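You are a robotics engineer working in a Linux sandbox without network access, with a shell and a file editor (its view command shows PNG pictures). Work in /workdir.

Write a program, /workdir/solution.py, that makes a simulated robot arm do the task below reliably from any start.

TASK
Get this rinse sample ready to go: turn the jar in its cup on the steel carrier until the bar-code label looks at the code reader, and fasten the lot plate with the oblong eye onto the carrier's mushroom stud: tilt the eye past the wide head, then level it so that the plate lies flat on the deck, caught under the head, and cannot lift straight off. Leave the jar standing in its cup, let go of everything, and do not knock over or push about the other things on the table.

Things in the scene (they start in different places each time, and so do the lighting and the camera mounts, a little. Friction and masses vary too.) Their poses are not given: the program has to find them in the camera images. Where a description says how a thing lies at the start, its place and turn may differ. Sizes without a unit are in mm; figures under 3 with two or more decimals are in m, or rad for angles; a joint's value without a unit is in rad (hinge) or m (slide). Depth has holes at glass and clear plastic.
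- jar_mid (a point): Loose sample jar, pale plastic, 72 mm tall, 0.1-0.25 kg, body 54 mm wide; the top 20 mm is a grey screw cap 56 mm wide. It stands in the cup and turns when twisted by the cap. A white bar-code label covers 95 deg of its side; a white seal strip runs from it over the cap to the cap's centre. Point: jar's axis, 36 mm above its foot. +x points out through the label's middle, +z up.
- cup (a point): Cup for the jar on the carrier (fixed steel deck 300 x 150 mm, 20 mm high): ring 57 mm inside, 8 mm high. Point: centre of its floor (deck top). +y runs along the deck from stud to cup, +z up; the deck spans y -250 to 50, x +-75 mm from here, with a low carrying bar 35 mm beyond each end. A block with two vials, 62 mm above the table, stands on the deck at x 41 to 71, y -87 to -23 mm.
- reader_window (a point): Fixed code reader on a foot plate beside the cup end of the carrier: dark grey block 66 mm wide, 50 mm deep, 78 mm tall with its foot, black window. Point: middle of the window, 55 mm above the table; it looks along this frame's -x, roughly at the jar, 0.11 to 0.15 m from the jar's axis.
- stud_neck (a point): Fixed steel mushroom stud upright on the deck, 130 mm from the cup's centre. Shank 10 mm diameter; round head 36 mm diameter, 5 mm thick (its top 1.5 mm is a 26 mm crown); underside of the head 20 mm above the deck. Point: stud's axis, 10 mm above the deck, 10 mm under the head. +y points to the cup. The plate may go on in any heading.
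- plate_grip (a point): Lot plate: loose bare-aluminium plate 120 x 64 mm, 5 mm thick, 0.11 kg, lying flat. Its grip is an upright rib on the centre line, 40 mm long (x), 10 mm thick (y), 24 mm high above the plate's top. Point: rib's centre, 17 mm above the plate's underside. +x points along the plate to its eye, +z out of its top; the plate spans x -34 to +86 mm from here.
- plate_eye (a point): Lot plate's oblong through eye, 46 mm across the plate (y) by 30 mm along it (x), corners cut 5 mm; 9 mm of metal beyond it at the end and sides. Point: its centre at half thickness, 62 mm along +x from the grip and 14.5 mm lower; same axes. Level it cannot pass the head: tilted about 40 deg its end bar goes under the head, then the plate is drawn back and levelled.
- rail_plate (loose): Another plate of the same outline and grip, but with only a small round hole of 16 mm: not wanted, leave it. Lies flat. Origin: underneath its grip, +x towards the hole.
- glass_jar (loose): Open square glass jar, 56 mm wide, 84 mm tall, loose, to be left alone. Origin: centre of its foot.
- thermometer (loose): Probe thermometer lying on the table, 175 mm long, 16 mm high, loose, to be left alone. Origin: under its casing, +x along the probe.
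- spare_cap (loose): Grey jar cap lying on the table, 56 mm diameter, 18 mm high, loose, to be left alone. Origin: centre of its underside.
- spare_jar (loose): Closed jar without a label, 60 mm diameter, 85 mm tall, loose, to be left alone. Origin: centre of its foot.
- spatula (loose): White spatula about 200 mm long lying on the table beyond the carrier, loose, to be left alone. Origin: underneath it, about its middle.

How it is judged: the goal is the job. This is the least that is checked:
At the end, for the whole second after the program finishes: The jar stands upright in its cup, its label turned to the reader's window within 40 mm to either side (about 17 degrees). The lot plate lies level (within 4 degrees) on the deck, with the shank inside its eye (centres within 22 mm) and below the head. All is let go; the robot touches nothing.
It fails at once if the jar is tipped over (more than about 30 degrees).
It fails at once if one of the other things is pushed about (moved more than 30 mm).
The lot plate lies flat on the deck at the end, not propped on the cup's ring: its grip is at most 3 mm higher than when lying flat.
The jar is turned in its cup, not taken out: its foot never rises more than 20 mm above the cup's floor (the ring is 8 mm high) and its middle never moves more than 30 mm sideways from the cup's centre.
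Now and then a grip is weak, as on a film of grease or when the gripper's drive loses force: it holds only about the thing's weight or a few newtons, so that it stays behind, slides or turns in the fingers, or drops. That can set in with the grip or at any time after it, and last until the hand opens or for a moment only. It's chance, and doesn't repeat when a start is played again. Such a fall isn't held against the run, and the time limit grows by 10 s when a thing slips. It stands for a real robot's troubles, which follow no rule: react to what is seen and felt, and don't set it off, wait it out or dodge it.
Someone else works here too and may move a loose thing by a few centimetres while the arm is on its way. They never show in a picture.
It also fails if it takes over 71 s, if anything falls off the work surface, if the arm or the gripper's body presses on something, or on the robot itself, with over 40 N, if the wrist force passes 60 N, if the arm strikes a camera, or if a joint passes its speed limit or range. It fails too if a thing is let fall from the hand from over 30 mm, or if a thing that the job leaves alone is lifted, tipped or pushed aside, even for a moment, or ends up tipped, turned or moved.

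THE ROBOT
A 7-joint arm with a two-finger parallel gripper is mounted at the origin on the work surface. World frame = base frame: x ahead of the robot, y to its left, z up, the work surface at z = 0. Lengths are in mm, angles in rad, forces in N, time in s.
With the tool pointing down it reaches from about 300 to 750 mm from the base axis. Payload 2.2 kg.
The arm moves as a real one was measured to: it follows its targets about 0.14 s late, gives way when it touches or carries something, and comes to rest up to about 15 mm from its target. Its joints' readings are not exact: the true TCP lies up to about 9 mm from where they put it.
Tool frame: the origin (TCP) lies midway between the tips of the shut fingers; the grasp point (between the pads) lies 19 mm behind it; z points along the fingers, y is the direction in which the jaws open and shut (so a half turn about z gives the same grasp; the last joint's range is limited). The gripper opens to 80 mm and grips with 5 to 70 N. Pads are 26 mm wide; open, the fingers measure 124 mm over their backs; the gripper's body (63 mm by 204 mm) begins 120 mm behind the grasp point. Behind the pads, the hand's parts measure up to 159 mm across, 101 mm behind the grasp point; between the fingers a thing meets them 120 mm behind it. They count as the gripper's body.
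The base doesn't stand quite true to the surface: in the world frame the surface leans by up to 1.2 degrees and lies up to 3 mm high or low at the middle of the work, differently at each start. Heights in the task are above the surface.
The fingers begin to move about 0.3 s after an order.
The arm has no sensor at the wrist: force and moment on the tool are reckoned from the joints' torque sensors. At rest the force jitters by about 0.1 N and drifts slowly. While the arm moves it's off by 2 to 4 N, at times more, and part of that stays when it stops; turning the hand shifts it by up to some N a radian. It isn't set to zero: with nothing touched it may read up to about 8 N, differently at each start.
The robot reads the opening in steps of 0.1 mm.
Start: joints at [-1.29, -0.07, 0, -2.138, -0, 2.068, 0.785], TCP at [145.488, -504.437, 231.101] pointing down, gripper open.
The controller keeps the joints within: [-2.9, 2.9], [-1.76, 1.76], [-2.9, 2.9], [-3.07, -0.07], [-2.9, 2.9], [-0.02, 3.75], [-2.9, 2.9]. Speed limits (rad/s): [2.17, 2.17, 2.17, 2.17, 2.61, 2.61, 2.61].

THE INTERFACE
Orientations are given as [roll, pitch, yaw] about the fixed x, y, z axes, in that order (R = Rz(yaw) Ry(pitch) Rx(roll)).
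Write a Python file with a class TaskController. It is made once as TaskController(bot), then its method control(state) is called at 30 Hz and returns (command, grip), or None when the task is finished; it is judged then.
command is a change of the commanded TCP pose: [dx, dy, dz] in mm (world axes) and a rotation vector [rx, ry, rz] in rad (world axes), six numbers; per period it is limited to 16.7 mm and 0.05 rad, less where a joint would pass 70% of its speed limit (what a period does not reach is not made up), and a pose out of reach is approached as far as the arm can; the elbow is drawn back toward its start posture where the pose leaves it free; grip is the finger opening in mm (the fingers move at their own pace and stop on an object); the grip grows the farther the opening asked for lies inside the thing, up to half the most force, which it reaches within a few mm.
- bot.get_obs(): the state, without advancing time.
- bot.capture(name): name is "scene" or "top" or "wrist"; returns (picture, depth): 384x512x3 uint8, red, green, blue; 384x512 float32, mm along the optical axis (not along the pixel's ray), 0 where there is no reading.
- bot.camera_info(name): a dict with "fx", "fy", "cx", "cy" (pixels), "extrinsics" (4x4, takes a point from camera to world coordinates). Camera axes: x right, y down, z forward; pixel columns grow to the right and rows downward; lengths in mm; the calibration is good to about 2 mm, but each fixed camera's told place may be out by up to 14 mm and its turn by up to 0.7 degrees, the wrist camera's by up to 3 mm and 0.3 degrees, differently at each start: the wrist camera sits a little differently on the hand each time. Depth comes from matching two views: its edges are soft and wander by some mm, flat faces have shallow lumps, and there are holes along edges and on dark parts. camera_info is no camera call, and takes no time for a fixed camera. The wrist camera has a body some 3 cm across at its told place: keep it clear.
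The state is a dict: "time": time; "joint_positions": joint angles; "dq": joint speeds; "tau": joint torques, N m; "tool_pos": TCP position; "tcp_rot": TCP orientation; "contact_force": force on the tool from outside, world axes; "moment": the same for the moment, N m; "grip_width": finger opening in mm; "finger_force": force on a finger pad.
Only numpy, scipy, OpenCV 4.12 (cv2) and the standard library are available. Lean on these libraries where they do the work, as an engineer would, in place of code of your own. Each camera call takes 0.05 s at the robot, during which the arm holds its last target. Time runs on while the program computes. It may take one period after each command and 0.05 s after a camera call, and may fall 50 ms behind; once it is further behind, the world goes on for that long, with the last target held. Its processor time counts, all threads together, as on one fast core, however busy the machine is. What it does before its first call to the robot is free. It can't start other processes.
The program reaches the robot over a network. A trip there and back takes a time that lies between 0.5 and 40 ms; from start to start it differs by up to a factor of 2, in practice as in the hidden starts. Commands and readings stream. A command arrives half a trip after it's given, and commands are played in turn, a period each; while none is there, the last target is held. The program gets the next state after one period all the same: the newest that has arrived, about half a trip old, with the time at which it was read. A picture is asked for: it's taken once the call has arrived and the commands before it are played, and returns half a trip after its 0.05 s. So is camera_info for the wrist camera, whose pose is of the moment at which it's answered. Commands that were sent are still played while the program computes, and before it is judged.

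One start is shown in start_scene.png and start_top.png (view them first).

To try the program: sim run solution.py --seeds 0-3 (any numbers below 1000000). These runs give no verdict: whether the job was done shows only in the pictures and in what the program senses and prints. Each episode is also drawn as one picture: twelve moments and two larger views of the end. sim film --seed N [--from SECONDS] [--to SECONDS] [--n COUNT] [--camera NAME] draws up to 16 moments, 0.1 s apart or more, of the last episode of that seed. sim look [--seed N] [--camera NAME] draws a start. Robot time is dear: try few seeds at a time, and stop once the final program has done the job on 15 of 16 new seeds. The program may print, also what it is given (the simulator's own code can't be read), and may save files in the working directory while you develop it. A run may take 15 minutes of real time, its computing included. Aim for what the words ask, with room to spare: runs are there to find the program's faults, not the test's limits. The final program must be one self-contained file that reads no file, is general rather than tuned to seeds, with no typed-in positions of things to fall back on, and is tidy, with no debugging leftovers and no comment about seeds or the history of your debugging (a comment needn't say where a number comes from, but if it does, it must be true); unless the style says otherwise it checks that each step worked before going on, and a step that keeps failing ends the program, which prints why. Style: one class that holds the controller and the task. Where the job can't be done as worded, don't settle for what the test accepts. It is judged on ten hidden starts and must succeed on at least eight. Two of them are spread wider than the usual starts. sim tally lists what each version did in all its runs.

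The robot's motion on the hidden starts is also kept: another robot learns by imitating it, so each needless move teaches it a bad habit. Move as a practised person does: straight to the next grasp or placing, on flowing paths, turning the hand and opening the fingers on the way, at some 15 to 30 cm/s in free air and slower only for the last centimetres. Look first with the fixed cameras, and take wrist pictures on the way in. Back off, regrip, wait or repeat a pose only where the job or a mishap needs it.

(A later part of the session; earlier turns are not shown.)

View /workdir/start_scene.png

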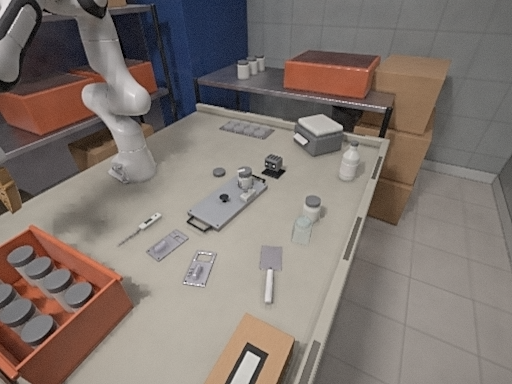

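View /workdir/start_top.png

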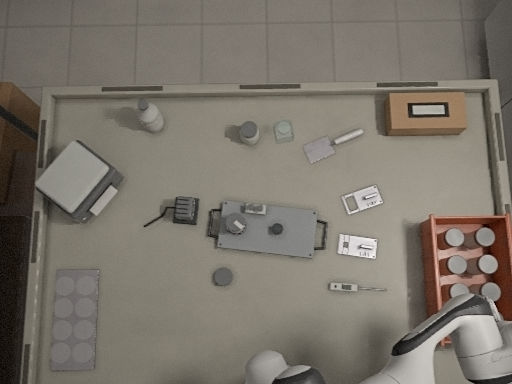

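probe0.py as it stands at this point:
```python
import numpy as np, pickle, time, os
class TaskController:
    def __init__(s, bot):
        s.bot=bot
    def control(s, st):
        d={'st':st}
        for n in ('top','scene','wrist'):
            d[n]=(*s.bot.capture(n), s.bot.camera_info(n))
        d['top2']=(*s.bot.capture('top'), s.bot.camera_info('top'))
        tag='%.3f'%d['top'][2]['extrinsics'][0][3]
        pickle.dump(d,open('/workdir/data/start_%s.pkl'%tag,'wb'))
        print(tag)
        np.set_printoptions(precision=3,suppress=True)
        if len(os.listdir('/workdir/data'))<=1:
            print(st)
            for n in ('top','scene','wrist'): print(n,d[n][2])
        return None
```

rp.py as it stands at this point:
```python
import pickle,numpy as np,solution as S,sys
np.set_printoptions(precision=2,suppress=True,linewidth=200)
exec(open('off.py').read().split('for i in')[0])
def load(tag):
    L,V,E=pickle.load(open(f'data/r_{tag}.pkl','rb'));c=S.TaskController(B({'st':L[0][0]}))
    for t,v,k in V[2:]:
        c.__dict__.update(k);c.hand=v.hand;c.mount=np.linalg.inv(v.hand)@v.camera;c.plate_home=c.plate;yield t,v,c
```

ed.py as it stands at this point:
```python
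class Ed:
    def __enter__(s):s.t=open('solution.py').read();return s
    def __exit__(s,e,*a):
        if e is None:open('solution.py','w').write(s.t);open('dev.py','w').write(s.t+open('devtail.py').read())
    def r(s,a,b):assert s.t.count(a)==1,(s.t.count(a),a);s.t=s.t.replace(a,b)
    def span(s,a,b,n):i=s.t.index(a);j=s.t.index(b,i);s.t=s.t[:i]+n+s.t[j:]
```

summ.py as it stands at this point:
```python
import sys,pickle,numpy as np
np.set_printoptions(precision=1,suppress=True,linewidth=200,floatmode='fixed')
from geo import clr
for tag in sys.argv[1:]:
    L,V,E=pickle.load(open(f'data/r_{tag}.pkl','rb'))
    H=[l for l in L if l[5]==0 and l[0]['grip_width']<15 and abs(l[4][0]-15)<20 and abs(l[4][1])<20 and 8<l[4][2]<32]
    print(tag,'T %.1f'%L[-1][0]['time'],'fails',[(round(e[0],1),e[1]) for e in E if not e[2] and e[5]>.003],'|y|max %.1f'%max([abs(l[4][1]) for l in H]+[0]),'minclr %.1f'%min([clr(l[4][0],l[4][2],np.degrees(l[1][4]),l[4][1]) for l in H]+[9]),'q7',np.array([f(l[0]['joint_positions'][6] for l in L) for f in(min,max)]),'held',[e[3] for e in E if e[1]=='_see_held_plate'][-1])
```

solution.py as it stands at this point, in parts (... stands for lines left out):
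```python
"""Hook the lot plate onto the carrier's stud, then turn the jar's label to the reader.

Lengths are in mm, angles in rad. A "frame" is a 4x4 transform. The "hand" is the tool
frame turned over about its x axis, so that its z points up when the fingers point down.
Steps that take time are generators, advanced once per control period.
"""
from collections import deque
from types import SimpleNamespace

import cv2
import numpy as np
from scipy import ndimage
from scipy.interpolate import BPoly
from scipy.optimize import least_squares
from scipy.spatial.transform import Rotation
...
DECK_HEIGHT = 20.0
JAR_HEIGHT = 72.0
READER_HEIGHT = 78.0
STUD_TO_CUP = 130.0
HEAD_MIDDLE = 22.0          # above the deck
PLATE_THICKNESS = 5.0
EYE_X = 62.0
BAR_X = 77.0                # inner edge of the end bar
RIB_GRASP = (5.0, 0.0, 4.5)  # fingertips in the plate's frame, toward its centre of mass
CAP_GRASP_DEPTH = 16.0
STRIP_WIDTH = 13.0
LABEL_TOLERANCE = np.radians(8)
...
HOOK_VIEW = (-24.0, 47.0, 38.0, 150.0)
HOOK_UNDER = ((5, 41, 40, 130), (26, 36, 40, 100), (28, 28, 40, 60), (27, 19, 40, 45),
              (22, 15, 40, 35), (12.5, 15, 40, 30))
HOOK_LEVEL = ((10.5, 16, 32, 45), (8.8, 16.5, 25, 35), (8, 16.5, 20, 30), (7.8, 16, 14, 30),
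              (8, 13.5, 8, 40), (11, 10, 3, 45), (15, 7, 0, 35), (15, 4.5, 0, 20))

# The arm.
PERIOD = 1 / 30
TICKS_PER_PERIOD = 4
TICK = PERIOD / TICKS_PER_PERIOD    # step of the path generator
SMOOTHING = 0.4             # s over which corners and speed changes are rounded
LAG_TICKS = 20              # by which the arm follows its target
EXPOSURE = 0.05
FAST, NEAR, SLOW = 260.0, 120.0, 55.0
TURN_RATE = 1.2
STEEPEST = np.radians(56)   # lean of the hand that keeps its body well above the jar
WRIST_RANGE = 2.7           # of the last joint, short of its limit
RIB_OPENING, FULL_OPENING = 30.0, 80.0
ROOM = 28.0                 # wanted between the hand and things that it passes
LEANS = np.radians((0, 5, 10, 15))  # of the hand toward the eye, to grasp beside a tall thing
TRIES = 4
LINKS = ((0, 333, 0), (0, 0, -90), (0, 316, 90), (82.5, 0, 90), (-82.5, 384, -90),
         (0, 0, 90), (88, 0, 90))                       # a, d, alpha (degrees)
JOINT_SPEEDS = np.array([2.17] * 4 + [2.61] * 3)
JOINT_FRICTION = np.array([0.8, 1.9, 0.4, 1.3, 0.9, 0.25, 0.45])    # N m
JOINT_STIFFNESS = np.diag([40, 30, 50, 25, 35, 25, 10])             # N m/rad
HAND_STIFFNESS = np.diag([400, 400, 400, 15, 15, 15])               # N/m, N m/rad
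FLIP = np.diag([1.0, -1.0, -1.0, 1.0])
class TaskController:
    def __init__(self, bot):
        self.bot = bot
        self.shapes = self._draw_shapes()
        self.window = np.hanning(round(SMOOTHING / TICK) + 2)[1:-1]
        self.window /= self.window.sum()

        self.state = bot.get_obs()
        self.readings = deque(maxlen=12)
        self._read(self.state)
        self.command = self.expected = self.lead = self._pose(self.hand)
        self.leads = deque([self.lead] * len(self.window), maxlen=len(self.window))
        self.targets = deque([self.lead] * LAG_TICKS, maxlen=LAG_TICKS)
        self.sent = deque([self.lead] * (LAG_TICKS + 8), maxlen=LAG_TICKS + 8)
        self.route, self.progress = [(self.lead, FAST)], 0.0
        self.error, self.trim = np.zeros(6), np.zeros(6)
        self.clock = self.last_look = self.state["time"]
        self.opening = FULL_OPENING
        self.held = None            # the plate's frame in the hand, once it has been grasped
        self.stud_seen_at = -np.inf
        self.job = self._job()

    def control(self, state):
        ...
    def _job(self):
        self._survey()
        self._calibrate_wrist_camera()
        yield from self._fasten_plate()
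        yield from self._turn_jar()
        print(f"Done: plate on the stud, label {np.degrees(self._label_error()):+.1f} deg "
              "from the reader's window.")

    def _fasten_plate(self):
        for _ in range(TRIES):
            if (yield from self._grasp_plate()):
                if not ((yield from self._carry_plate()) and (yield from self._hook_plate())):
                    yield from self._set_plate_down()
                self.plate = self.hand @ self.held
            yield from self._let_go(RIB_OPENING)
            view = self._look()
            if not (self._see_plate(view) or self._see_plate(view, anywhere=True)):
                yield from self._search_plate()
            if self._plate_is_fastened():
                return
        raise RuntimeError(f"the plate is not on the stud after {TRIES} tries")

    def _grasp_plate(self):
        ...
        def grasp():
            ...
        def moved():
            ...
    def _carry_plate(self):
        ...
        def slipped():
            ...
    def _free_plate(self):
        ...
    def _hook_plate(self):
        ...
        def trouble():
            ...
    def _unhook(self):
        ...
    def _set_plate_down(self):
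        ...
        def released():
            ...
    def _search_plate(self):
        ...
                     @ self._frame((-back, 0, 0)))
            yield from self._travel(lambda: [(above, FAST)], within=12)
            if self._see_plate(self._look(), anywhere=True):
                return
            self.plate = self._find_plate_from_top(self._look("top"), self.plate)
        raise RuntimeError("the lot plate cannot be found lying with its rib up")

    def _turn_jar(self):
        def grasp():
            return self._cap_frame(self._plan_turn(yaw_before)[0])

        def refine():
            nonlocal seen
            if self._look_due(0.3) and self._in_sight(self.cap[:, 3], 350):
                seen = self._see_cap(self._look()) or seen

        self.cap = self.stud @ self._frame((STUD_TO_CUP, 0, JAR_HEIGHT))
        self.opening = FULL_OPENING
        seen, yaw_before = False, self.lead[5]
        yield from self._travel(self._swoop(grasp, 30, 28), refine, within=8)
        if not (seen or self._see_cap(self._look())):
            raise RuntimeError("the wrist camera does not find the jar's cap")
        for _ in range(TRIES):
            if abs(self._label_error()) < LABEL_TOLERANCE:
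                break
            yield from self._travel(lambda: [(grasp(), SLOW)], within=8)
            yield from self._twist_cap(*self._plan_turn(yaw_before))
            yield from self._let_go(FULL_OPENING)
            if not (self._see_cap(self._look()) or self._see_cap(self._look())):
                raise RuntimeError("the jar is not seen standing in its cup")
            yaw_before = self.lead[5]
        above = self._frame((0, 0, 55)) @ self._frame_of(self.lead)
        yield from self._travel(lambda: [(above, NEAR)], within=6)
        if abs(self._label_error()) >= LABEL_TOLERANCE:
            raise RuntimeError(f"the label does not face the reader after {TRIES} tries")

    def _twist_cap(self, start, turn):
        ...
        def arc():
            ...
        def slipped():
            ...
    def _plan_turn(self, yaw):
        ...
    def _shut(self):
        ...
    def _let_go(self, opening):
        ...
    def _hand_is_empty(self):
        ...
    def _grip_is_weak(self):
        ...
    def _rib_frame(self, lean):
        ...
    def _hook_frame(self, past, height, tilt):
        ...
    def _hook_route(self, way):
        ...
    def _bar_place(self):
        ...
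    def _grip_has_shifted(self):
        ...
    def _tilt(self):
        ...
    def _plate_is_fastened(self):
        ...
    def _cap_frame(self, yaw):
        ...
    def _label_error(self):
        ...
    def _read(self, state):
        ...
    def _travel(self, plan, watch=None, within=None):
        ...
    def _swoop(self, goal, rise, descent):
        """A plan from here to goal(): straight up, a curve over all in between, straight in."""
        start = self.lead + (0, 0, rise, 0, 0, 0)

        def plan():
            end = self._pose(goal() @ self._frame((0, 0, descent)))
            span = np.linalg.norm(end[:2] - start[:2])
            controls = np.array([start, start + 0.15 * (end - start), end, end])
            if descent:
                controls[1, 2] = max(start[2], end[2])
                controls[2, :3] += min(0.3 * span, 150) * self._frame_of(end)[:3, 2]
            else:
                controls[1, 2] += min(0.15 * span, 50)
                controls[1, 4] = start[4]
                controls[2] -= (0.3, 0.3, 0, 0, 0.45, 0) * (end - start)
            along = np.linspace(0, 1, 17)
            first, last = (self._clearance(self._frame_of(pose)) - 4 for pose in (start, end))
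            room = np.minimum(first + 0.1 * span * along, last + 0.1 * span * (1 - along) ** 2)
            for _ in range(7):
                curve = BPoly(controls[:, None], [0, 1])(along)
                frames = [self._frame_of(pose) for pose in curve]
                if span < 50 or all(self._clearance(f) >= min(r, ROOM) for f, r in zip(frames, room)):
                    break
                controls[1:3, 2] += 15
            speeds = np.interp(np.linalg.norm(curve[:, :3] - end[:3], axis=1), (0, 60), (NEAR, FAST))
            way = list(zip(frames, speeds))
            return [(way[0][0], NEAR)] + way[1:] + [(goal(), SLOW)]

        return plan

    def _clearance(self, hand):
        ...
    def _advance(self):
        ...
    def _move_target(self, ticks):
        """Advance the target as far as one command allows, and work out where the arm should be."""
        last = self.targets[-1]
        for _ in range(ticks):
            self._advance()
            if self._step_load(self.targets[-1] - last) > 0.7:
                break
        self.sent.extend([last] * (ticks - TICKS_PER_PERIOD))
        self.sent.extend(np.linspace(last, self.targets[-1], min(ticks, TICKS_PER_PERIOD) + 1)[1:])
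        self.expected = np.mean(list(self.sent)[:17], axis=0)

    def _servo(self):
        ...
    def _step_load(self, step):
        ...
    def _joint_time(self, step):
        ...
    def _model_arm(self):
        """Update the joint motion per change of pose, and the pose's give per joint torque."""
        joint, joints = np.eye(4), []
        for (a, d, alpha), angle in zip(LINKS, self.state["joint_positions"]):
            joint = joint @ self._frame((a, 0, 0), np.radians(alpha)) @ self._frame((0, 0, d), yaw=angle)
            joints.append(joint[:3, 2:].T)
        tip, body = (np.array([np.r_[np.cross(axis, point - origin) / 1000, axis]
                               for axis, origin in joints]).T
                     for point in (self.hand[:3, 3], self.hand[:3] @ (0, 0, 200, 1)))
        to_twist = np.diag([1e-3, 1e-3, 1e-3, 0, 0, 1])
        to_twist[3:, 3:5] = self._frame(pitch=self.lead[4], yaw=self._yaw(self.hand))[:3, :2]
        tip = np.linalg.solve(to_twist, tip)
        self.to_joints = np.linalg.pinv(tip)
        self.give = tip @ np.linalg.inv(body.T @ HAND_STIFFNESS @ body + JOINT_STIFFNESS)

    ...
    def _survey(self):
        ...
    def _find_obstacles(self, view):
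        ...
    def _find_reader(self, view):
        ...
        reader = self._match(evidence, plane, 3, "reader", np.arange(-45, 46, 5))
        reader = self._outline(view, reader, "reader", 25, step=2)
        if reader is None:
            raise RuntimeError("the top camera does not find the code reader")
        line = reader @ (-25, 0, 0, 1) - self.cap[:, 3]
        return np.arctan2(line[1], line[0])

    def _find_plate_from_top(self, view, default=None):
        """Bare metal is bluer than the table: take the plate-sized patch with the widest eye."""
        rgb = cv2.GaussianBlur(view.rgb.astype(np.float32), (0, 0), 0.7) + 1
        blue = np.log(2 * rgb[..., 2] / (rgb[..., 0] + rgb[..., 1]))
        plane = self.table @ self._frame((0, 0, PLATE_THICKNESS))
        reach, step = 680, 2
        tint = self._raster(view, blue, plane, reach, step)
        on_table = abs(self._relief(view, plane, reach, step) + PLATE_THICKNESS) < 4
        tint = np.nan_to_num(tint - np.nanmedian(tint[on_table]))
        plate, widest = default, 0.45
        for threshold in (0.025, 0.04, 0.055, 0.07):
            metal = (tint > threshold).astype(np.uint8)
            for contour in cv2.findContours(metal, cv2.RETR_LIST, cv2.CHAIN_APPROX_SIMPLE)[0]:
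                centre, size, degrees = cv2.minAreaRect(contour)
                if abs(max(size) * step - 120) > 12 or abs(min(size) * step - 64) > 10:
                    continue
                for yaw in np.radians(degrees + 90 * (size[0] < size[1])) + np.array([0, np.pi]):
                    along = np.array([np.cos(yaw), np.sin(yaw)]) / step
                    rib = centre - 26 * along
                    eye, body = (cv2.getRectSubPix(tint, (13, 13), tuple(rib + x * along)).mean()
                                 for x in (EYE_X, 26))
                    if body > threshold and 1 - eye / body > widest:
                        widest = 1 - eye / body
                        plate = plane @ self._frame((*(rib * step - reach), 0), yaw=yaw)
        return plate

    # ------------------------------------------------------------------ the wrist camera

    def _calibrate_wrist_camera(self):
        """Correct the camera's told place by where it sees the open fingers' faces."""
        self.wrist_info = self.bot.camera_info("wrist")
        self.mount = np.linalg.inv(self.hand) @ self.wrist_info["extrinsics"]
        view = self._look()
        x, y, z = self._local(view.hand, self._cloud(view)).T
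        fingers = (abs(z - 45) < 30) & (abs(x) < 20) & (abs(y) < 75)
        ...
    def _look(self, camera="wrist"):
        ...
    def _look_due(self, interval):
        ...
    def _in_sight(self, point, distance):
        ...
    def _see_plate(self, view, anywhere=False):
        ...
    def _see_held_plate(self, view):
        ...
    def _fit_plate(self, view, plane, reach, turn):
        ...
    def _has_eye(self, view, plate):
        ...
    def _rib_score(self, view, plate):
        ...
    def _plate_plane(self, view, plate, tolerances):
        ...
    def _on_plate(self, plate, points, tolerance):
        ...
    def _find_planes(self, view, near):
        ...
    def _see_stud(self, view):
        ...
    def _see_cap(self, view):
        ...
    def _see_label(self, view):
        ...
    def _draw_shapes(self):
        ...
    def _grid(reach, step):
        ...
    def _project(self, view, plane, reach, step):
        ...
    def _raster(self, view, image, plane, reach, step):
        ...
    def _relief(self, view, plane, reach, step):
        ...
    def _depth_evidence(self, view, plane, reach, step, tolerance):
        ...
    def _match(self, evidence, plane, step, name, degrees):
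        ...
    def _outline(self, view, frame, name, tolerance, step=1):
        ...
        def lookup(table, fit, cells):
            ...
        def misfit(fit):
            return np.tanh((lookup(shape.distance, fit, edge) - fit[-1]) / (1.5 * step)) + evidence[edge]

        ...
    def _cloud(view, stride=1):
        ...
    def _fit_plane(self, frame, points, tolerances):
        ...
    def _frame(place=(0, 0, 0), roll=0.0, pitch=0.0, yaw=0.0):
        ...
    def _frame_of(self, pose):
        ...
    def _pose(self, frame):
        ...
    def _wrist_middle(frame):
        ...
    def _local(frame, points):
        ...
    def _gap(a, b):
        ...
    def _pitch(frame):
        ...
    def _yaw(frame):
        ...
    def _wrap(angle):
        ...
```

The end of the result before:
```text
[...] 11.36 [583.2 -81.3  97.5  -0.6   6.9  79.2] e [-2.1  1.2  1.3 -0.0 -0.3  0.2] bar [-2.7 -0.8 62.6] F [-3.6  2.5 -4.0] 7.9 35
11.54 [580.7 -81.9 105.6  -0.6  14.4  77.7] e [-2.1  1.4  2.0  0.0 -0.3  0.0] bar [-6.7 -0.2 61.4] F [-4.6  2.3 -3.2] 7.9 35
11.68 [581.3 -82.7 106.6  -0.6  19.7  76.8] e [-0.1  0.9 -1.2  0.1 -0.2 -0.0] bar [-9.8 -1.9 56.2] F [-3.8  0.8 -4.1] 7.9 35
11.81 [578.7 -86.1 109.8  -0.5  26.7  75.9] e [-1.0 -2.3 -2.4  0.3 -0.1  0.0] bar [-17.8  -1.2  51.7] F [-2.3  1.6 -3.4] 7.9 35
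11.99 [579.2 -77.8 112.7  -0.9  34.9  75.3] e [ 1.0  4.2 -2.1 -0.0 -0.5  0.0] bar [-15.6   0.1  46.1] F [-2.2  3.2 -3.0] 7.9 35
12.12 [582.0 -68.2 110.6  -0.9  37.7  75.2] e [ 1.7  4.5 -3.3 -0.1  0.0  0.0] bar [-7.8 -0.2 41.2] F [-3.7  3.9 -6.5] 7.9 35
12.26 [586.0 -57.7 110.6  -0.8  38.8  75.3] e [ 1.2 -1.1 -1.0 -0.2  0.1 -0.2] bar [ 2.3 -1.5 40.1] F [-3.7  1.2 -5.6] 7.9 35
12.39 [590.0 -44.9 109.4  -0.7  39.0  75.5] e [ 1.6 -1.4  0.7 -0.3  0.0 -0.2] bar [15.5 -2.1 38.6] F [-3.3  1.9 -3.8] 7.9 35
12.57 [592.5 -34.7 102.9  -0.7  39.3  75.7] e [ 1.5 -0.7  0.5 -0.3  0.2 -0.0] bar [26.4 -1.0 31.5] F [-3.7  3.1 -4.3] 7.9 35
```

```bash
cd /workdir; cat > inj.py <<'E'

_Dev=TaskController
class TaskController(_Dev):
    phase=0
    def _unhook(s):
        s.phase=2;return super()._unhook()
    def _hook_frame(s,p,h,t):
        if s.phase==0 and int(s.V[0][1].camera[0,3]*100)==22888 and p<15 and h<20:p=17
        return super()._hook_frame(p,h,t)
    def control(s,st):
        r=super().control(st)
        if r is None:return r
        tag=int(s.V[0][1].camera[0,3]*100);b=s.L[-1][4]
        if s.phase==0 and r[1]==0 and st['grip_width']<12 and {24095:-215,25689:-260,22888:0}[tag]<b[0]<-1:s.phase=1
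        if s.phase==1:
            if r[1]>0:s.phase=2
            else:return r[0],9.75
        return r
E
cat dev.py inj.py > forced_slip.py; sim run forced_slip.py --seeds 0-2; sim run probe0.py --seeds 100-123 >/dev/null
python3 - <<'E'
from rp import *
import glob,cv2
ims=[]
for f in sorted(glob.glob('data/start_*')):
    d=pickle.load(open(f,'rb'));im=d['top'][0][...,::-1].copy()
    for k in('top','top2'):
        d['top']=d[k];c=S.TaskController(B(d))
        try:c._survey();c._calibrate_wrist_camera()
        except RuntimeError as e:print(f,e);continue
        v=c._look('top');c.opening=30
        def px(p):q=v.lens@(np.linalg.inv(v.camera)@p)[:3];return tuple((q[:2]/q[2]).round().astype(int))
        j=c.cap[:,3];u=lambda a:np.array([np.cos(a),np.sin(a),0,0])
        cv2.line(im,px(c.plate[:,3]),px(c.plate@(62,0,0,1)),(0,0,255));cv2.line(im,px(j+30*u(c.label)),px(j+60*u(c.label)),(0,255,0));cv2.line(im,px(j+60*u(c.reader_bearing)),px(j+130*u(c.reader_bearing)),(0,255,255));cv2.circle(im,px(c.stud@(0,0,25,1)),8,(255,0,0))
    print(c._pose(c.plate)[[0,1,5]],c._pose(c.stud)[[0,1,5]],np.array([c._clearance(c._rib_frame(a)) for a in S.LEANS[[0,3]]]))
    ims.append(im[100:310,100:470])
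cv2.imwrite('pics/a.png',cv2.resize(np.vstack([np.hstack(ims[i:i+4]) for i in range(0,24,4)]),None,fx=1.35,fy=1.35))
E
```

View /workdir/pics/a.png

```text
seed 0: ran (21.28 s, 0.23 s of it while the program computed)
  peaks (forces smoothed over 0.04 s; joint_speed as a share of its limit): {'wrist_N': 4.58, 'joint_speed': 0.5}
  printed:
    The plate slipped in the fingers.
    Done: plate on the stud, label -0.8 deg from the reader's window.
    log 24095
seed 1: ran (22.59 s, 0.17 s of it while the program computed)
  peaks (forces smoothed over 0.04 s; joint_speed as a share of its limit): {'wrist_N': 4.88, 'joint_speed': 0.53}
  printed:
    The plate slipped in the fingers.
    Done: plate on the stud, label +2.5 deg from the reader's window.
    log 25689
seed 2: ran (27.15 s, 0.17 s of it while the program computed)
  peaks (forces smoothed over 0.04 s; joint_speed as a share of its limit): {'wrist_N': 20.41, 'joint_speed': 0.48}; upsets: ['lot_plate was moved 19 mm at 2.2 s']
  printed:
    The plate caught on the stud: backing out.
    The plate does not go onto the stud in this grip.
    Done: plate on the stud, label +1.3 deg from the reader's window.
    log 22888
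seed 0 drawn, picture: /workdir/pics/film_50_0.png
seed 1 drawn, picture: /workdir/pics/film_50_1.png
seed 2 drawn, picture: /workdir/pics/film_50_2.png
3 run
[ 517.75 -292.5     2.07] [522.17  90.35   1.56] [106.67 140.09]
[ 469.88 -248.95    1.57] [568.6   86.91   1.62] [194.96 231.37]
[ 493.26 -311.18    1.43] [468.11 -24.09   1.35] [116.77 152.22]
[ 508.57 -373.14    2.03] [498.95 -74.3    1.68] [39.4  69.67]
[ 527.58 -338.42    1.27] [652.44 -73.47   1.79] [ 95.13 131.68]
[ 498.65 -309.21    1.43] [467.59 119.9    1.49] [146.25 182.78]
[ 510.57 -223.5     1.29] [518.28  82.93   1.54] [219.61 232.56]
[ 584.54 -270.44    1.39] [481.47 133.06   1.28] [129.24 145.84]
[ 544.92 -412.84    1.62] [594.56 -78.     1.47] [41.99 77.26]
[ 456.08 -323.58    1.05] [453.82 -25.13   1.85] [ 85.46 122.01]
[ 506.21 -392.52    1.49] [495.71  77.63   1.6 ] [ 64.89 101.43]
[ 568.95 -289.91    1.63] [467.77  27.29   1.39] [128.15 156.77]
[ 412.51 -351.52    1.93] [452.11 -58.44   1.76] [59.12 91.78]
[ 521.98 -355.41    1.67] [580.48 -40.     1.34] [61.77 98.2 ]
[ 435.58 -342.03    1.85] [528.14  83.9    1.42] [ 70.39 105.39]
[ 472.67 -311.17    1.41] [541.56 -54.39   1.65] [145.93 182.43]
[ 571.26 -404.21    1.82] [473.09 132.26   1.47] [27.21 48.17]
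[ 539.06 -301.86    1.64] [531.72  32.85   1.4 ] [117.49 153.82]
[ 419.78 -353.58    2.21] [645.54 -57.83   1.72] [46.36 77.06]
[ 540.12 -440.23    1.6 ] [ 499.02 -111.87    1.65] [19.  51.6]
[ 635.95 -347.74    1.77] [597.29  -0.04   1.65] [ 85.89 110.71]
[ 632.34 -222.09    1.46] [621.47  41.26   1.6 ] [143.52 173.43]
[ 540.07 -335.09    2.11] [508.09 132.66   1.44] [49.9  77.09]
[ 349.08 -285.01    1.33] [568.1   42.29   1.29] [154.3  189.96]
```

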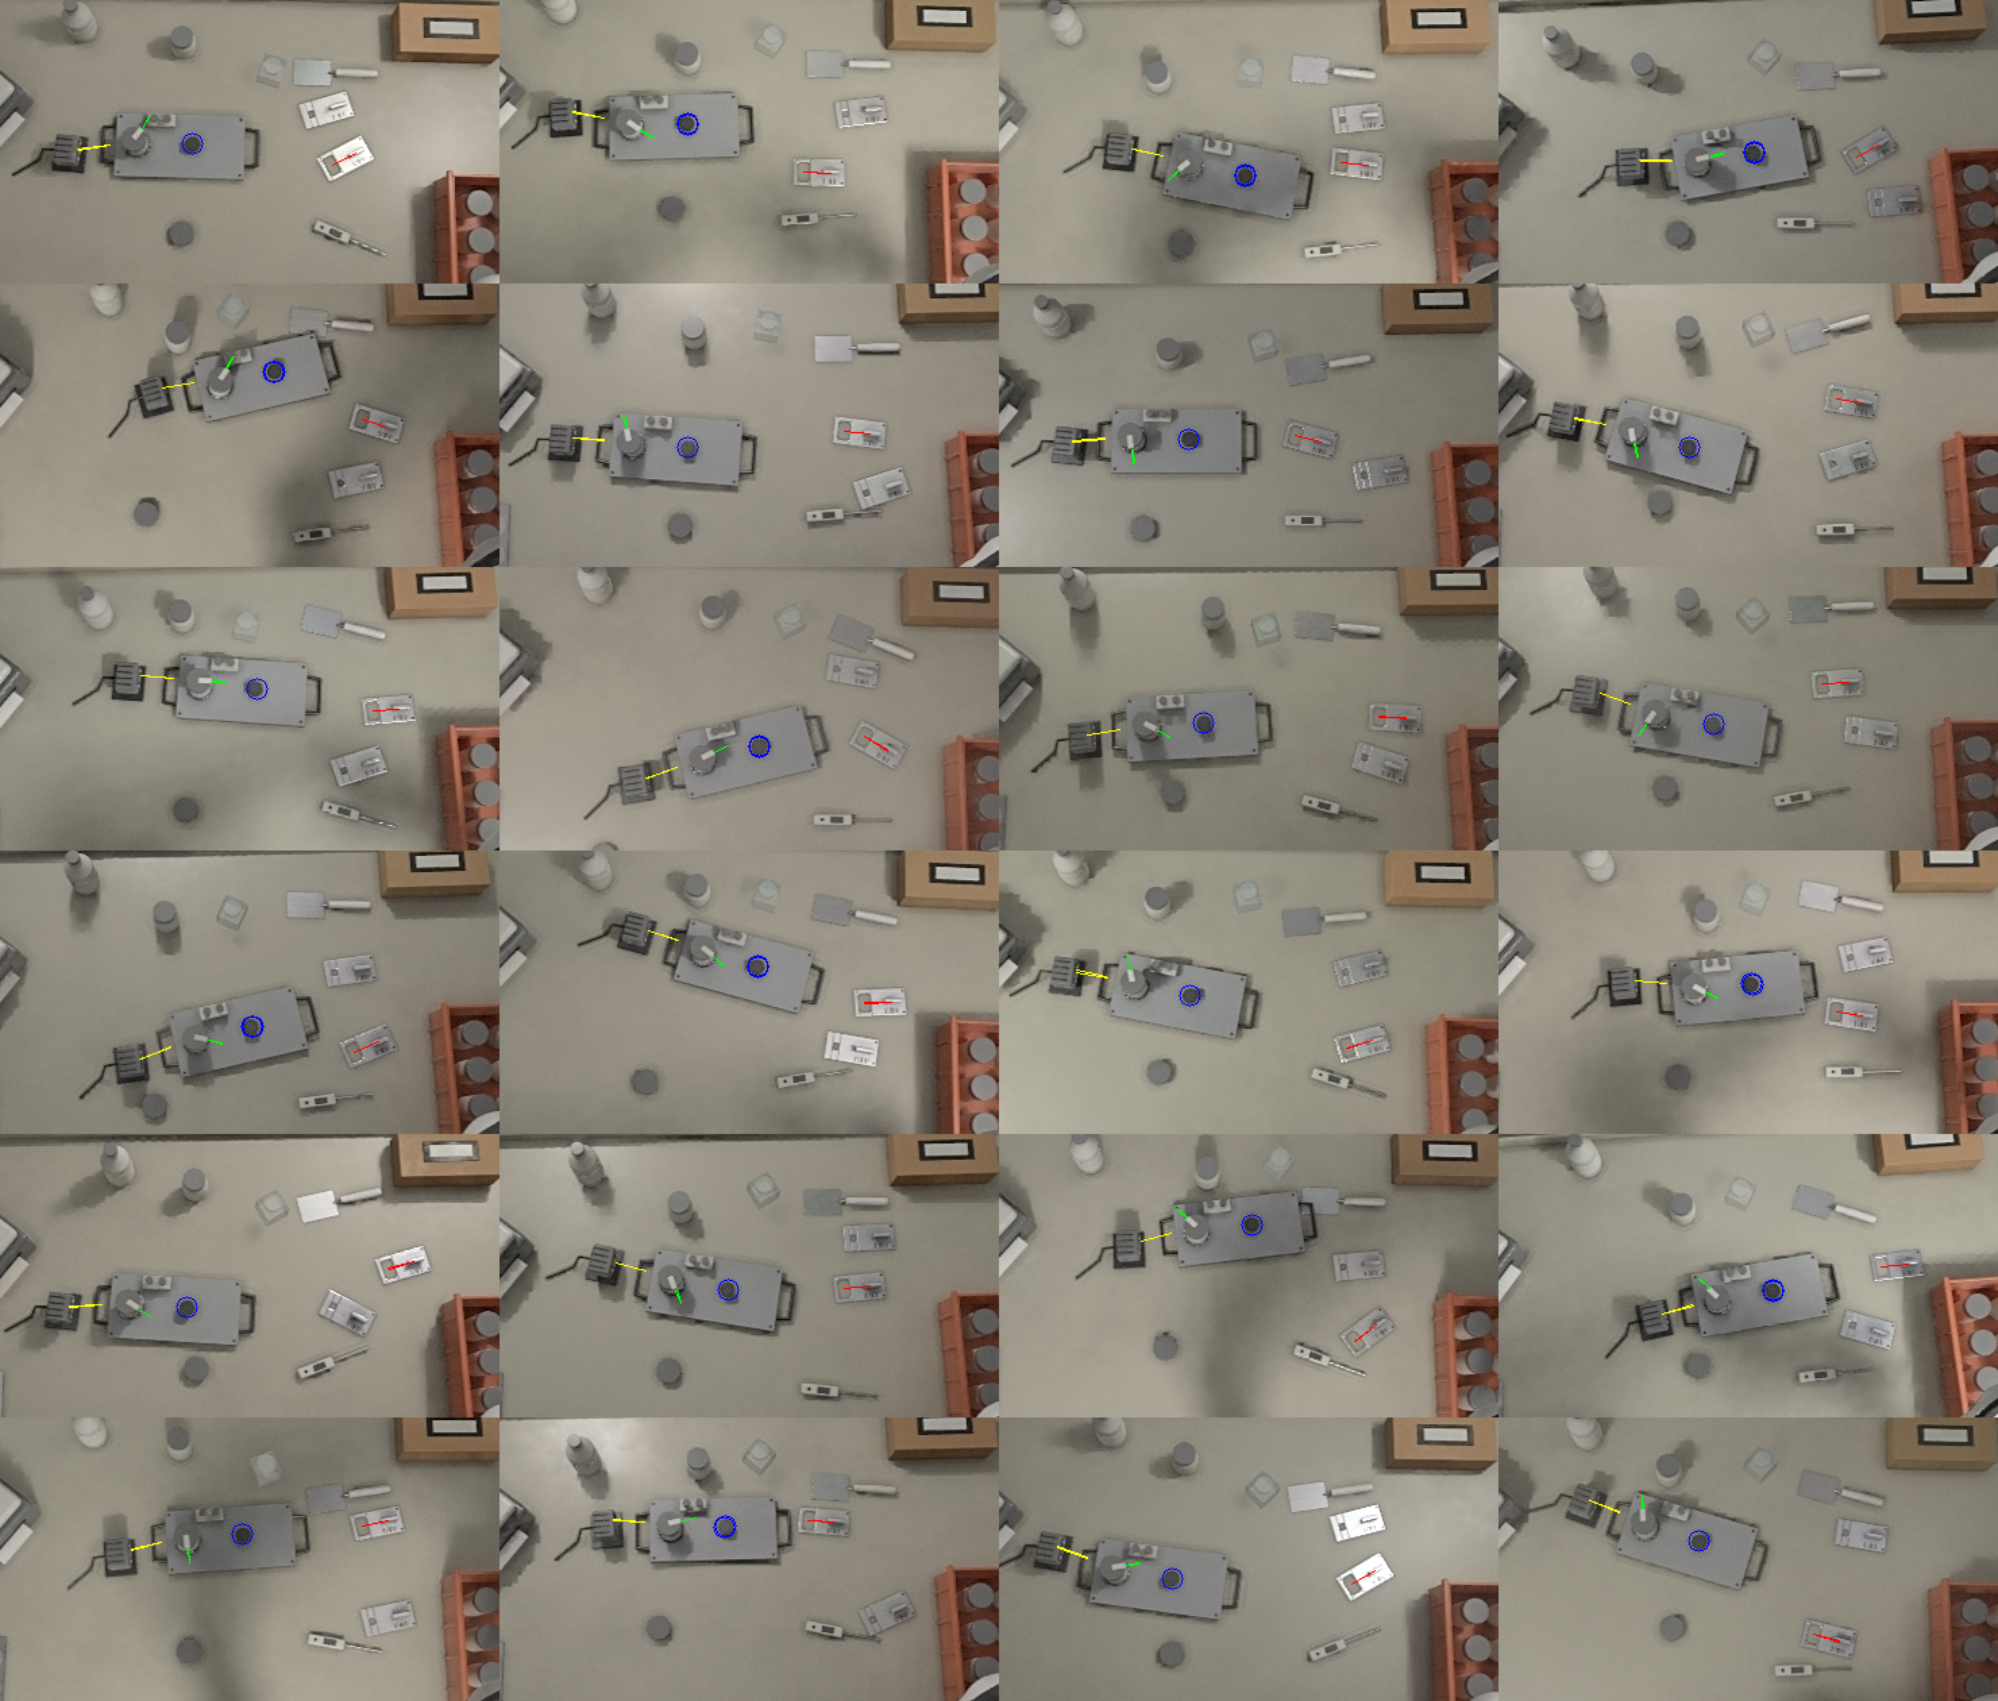

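```bash
cd /workdir; python3 - <<'E'
from ed import Ed
with Ed() as e:
    e.r(', 22, 0)',', 28, 0)')
    e.span('    def _find_plate_from_top','    # ------------------------------------------------------------------ the wrist','''    def _find_plate_from_top(self, view, default=None):
        """Bare metal is bluer than the table: take the plate-shaped patch with the widest eye."""
        def openness(frame):
            eye, body = (self._raster(view, blue, frame @ self._frame((x, 0, 0)), 12, 2).mean()
                         for x in (EYE_X, 26))
            return 1 - np.nan_to_num(eye / body, nan=1) if body > 0.04 else 0

        rgb = cv2.GaussianBlur(view.rgb.astype(np.float32), (0, 0), 0.7) + 1
        blue = np.log(2 * rgb[..., 2] / (rgb[..., 0] + rgb[..., 1]))
        plane = self.table @ self._frame((0, 0, PLATE_THICKNESS))
        reach, step = 680, 2
        on_table = abs(self._relief(view, plane, reach, 8) + PLATE_THICKNESS) < 4
        blue -= np.nanmedian(self._raster(view, blue, plane, reach, 8)[on_table])
        tint = self._raster(view, blue, plane, reach, step)
        patches = []
        for threshold in (0.025, 0.04, 0.055, 0.07):
            metal = (tint > threshold).astype(np.uint8)
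            for contour in cv2.findContours(metal, cv2.RETR_LIST, cv2.CHAIN_APPROX_SIMPLE)[0]:
                (x, y), size, degrees = cv2.minAreaRect(contour * step - reach)
                if abs(max(size) - 120) < 12 and abs(min(size) - 64) < 10:
                    yaw = np.radians(degrees + 90 * (size[0] < size[1]))
                    patches += [plane @ self._frame((x, y, 0), yaw=heading) @ self._frame((-26, 0, 0))
                                for heading in (yaw, yaw + np.pi)]
        if not any(openness(patch) > 0.5 for patch in patches):
            # A plate that touches other metal has no outline of its own.
            patches = [self._match(tint[::2, ::2] - 0.04, plane, 2 * step, "plate", range(0, 360, 6))]
        plate = max(patches, key=openness)
        return plate if openness(plate) > 0.5 else default

''')
    e.r('''            joint = joint @ self._frame((a, 0, 0), np.radians(alpha)) @ self._frame((0, 0, d), yaw=angle)
''','''            joint = joint @ self._frame((a, 0, 0), roll=np.radians(alpha))
            joint = joint @ self._frame((0, 0, d), yaw=angle)
''')
    e.r('''            return np.tanh((lookup(shape.distance, fit, edge) - fit[-1]) / (1.5 * step)) + evidence[edge]
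''','''            distance = lookup(shape.distance, fit, edge) - fit[-1]
            return np.tanh(distance / (1.5 * step)) + evidence[edge]
''')
    e.r('''Steps that take time are generators, advanced once per control period.
''','''A "pose" is x, y, z, roll, pitch, yaw. Steps that take time are generators, advanced once
per control period. They set a route; a "lead" runs along it, and the arm is made to
follow the lead's smoothed trail.
''')
    e.r('''        """A plan from here to goal(): straight up, a curve over all in between, straight in."""
''','''        """A plan from here to goal(): up by `rise`, over all in between, down by `descent`.

        Without a descent the curve arrives level, and the hand tilts late on the way.
        """
''')
    e.r('''        self.expected = np.mean(list(self.sent)[:17], axis=0)
''','''        self.expected = np.mean(list(self.sent)[:2 * LAG_SPREAD + 1], axis=0)
''')
    e.r('''        self.sent = deque([self.lead] * (LAG_TICKS + 8), maxlen=LAG_TICKS + 8)''','''        self.sent = deque([self.lead] * (LAG_TICKS + LAG_SPREAD), maxlen=LAG_TICKS + LAG_SPREAD)''')
    e.r('LAG_TICKS = 20              # by which the arm follows its target','LAG_TICKS, LAG_SPREAD = 20, 8       # ticks by which the arm follows its target, give or take')
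    e.r('''    def _fasten_plate(self):
''','''    def _fasten_plate(self):
        """Grasp, carry and hook the plate until it is seen lying flat around the shank."""
''')
    e.r('''    def _turn_jar(self):
''','''    def _turn_jar(self):
        """Come down over the cap and twist it until the label is seen facing the reader."""
''')
    e.r('''        self.held = None            # the plate's frame in the hand, once it has been grasped
''','''        self.held = self.held_at_first = None   # the plate's frame in the hand, once grasped
''')
E
sed 's/for threshold in (0.025, 0.04, 0.055, 0.07)/for threshold in ()/' solution.py > dbg.py
python3 - <<'E'
from rp import *
import glob,os,dbg
F=sorted(glob.glob('data/start_*'));M=sorted(F,key=os.path.getmtime);open('hard.txt','w').write(','.join(str(100+M.index(F[i])) for i in(18,21,22,23)))
o=[]
for f in F+glob.glob('data/s?.pkl'):
    d=pickle.load(open(f,'rb'));a=S.TaskController(B(d));a._survey();b=dbg.TaskController(B(d));b.table=a.table;p=b._find_plate_from_top(b._look('top'))
    o.append(-1 if p is None else round(a._gap(a.plate,p)[0]))
print(o)
E
sim run dev.py --seeds $(cat hard.txt) | tee out.txt; python3 summ.py $(awk '/ log /{print $2}' out.txt)
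```

```text
[2, 2, 3, 1, 2, 2, 3, 2, 2, 1, 3, 3, 1, 2, 2, 1, 1, 3, 2, -1, 1, 2, -1, 3, 2, 1, 2, 3, 2, 3, 2, 1]
seed 106: ran (16.5 s, 0.13 s of it while the program computed)
  peaks (forces smoothed over 0.04 s; joint_speed as a share of its limit): {'wrist_N': 2.66, 'joint_speed': 0.48}
  printed:
    Done: plate on the stud, label +0.6 deg from the reader's window.
    log 22839
seed 107: ran (17.54 s, 0.15 s of it while the program computed)
  peaks (forces smoothed over 0.04 s; joint_speed as a share of its limit): {'wrist_N': 3.48, 'joint_speed': 0.47}
  printed:
    Done: plate on the stud, label -0.5 deg from the reader's window.
    log 25267
seed 101: ran (18.1 s, 0.15 s of it while the program computed)
  peaks (forces smoothed over 0.04 s; joint_speed as a share of its limit): {'wrist_N': 2.32, 'joint_speed': 0.47}
  printed:
    Done: plate on the stud, label -1.0 deg from the reader's window.
    log 21803
seed 102: ran (19.05 s, 0.13 s of it while the program computed)
  peaks (forces smoothed over 0.04 s; joint_speed as a share of its limit): {'wrist_N': 3.1, 'joint_speed': 0.54}; upsets: ['lot_plate was moved 26 mm at 2.2 s']
  printed:
    Done: plate on the stud, label +0.7 deg from the reader's window.
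    log 26592
seed 101 drawn, picture: /workdir/pics/film_78_101.png
seed 102 drawn, picture: /workdir/pics/film_78_102.png
seed 106 drawn, picture: /workdir/pics/film_78_106.png
seed 107 drawn, picture: /workdir/pics/film_78_107.png
4 run
22839 T 15.2 fails [] |y|max 2.3 minclr -0.0 q7 [-0.9  1.2] held [-3.7  0.2 -4.5 -0.0 -0.1 -0.1]
25267 T 16.2 fails [] |y|max 2.5 minclr -0.6 q7 [-2.0  0.8] held [-3.8  0.1 -4.1  0.0  0.1  0.3]
21803 T 16.8 fails [] |y|max 3.0 minclr 0.3 q7 [-1.2  2.2] held [-4.4 -0.2 -3.9 -0.2 -0.2  0.4]
26592 T 17.8 fails [] |y|max 2.8 minclr 0.4 q7 [-2.6  0.8] held [-5.6 -0.3 -4.0 -0.1 -0.0  0.3]
```

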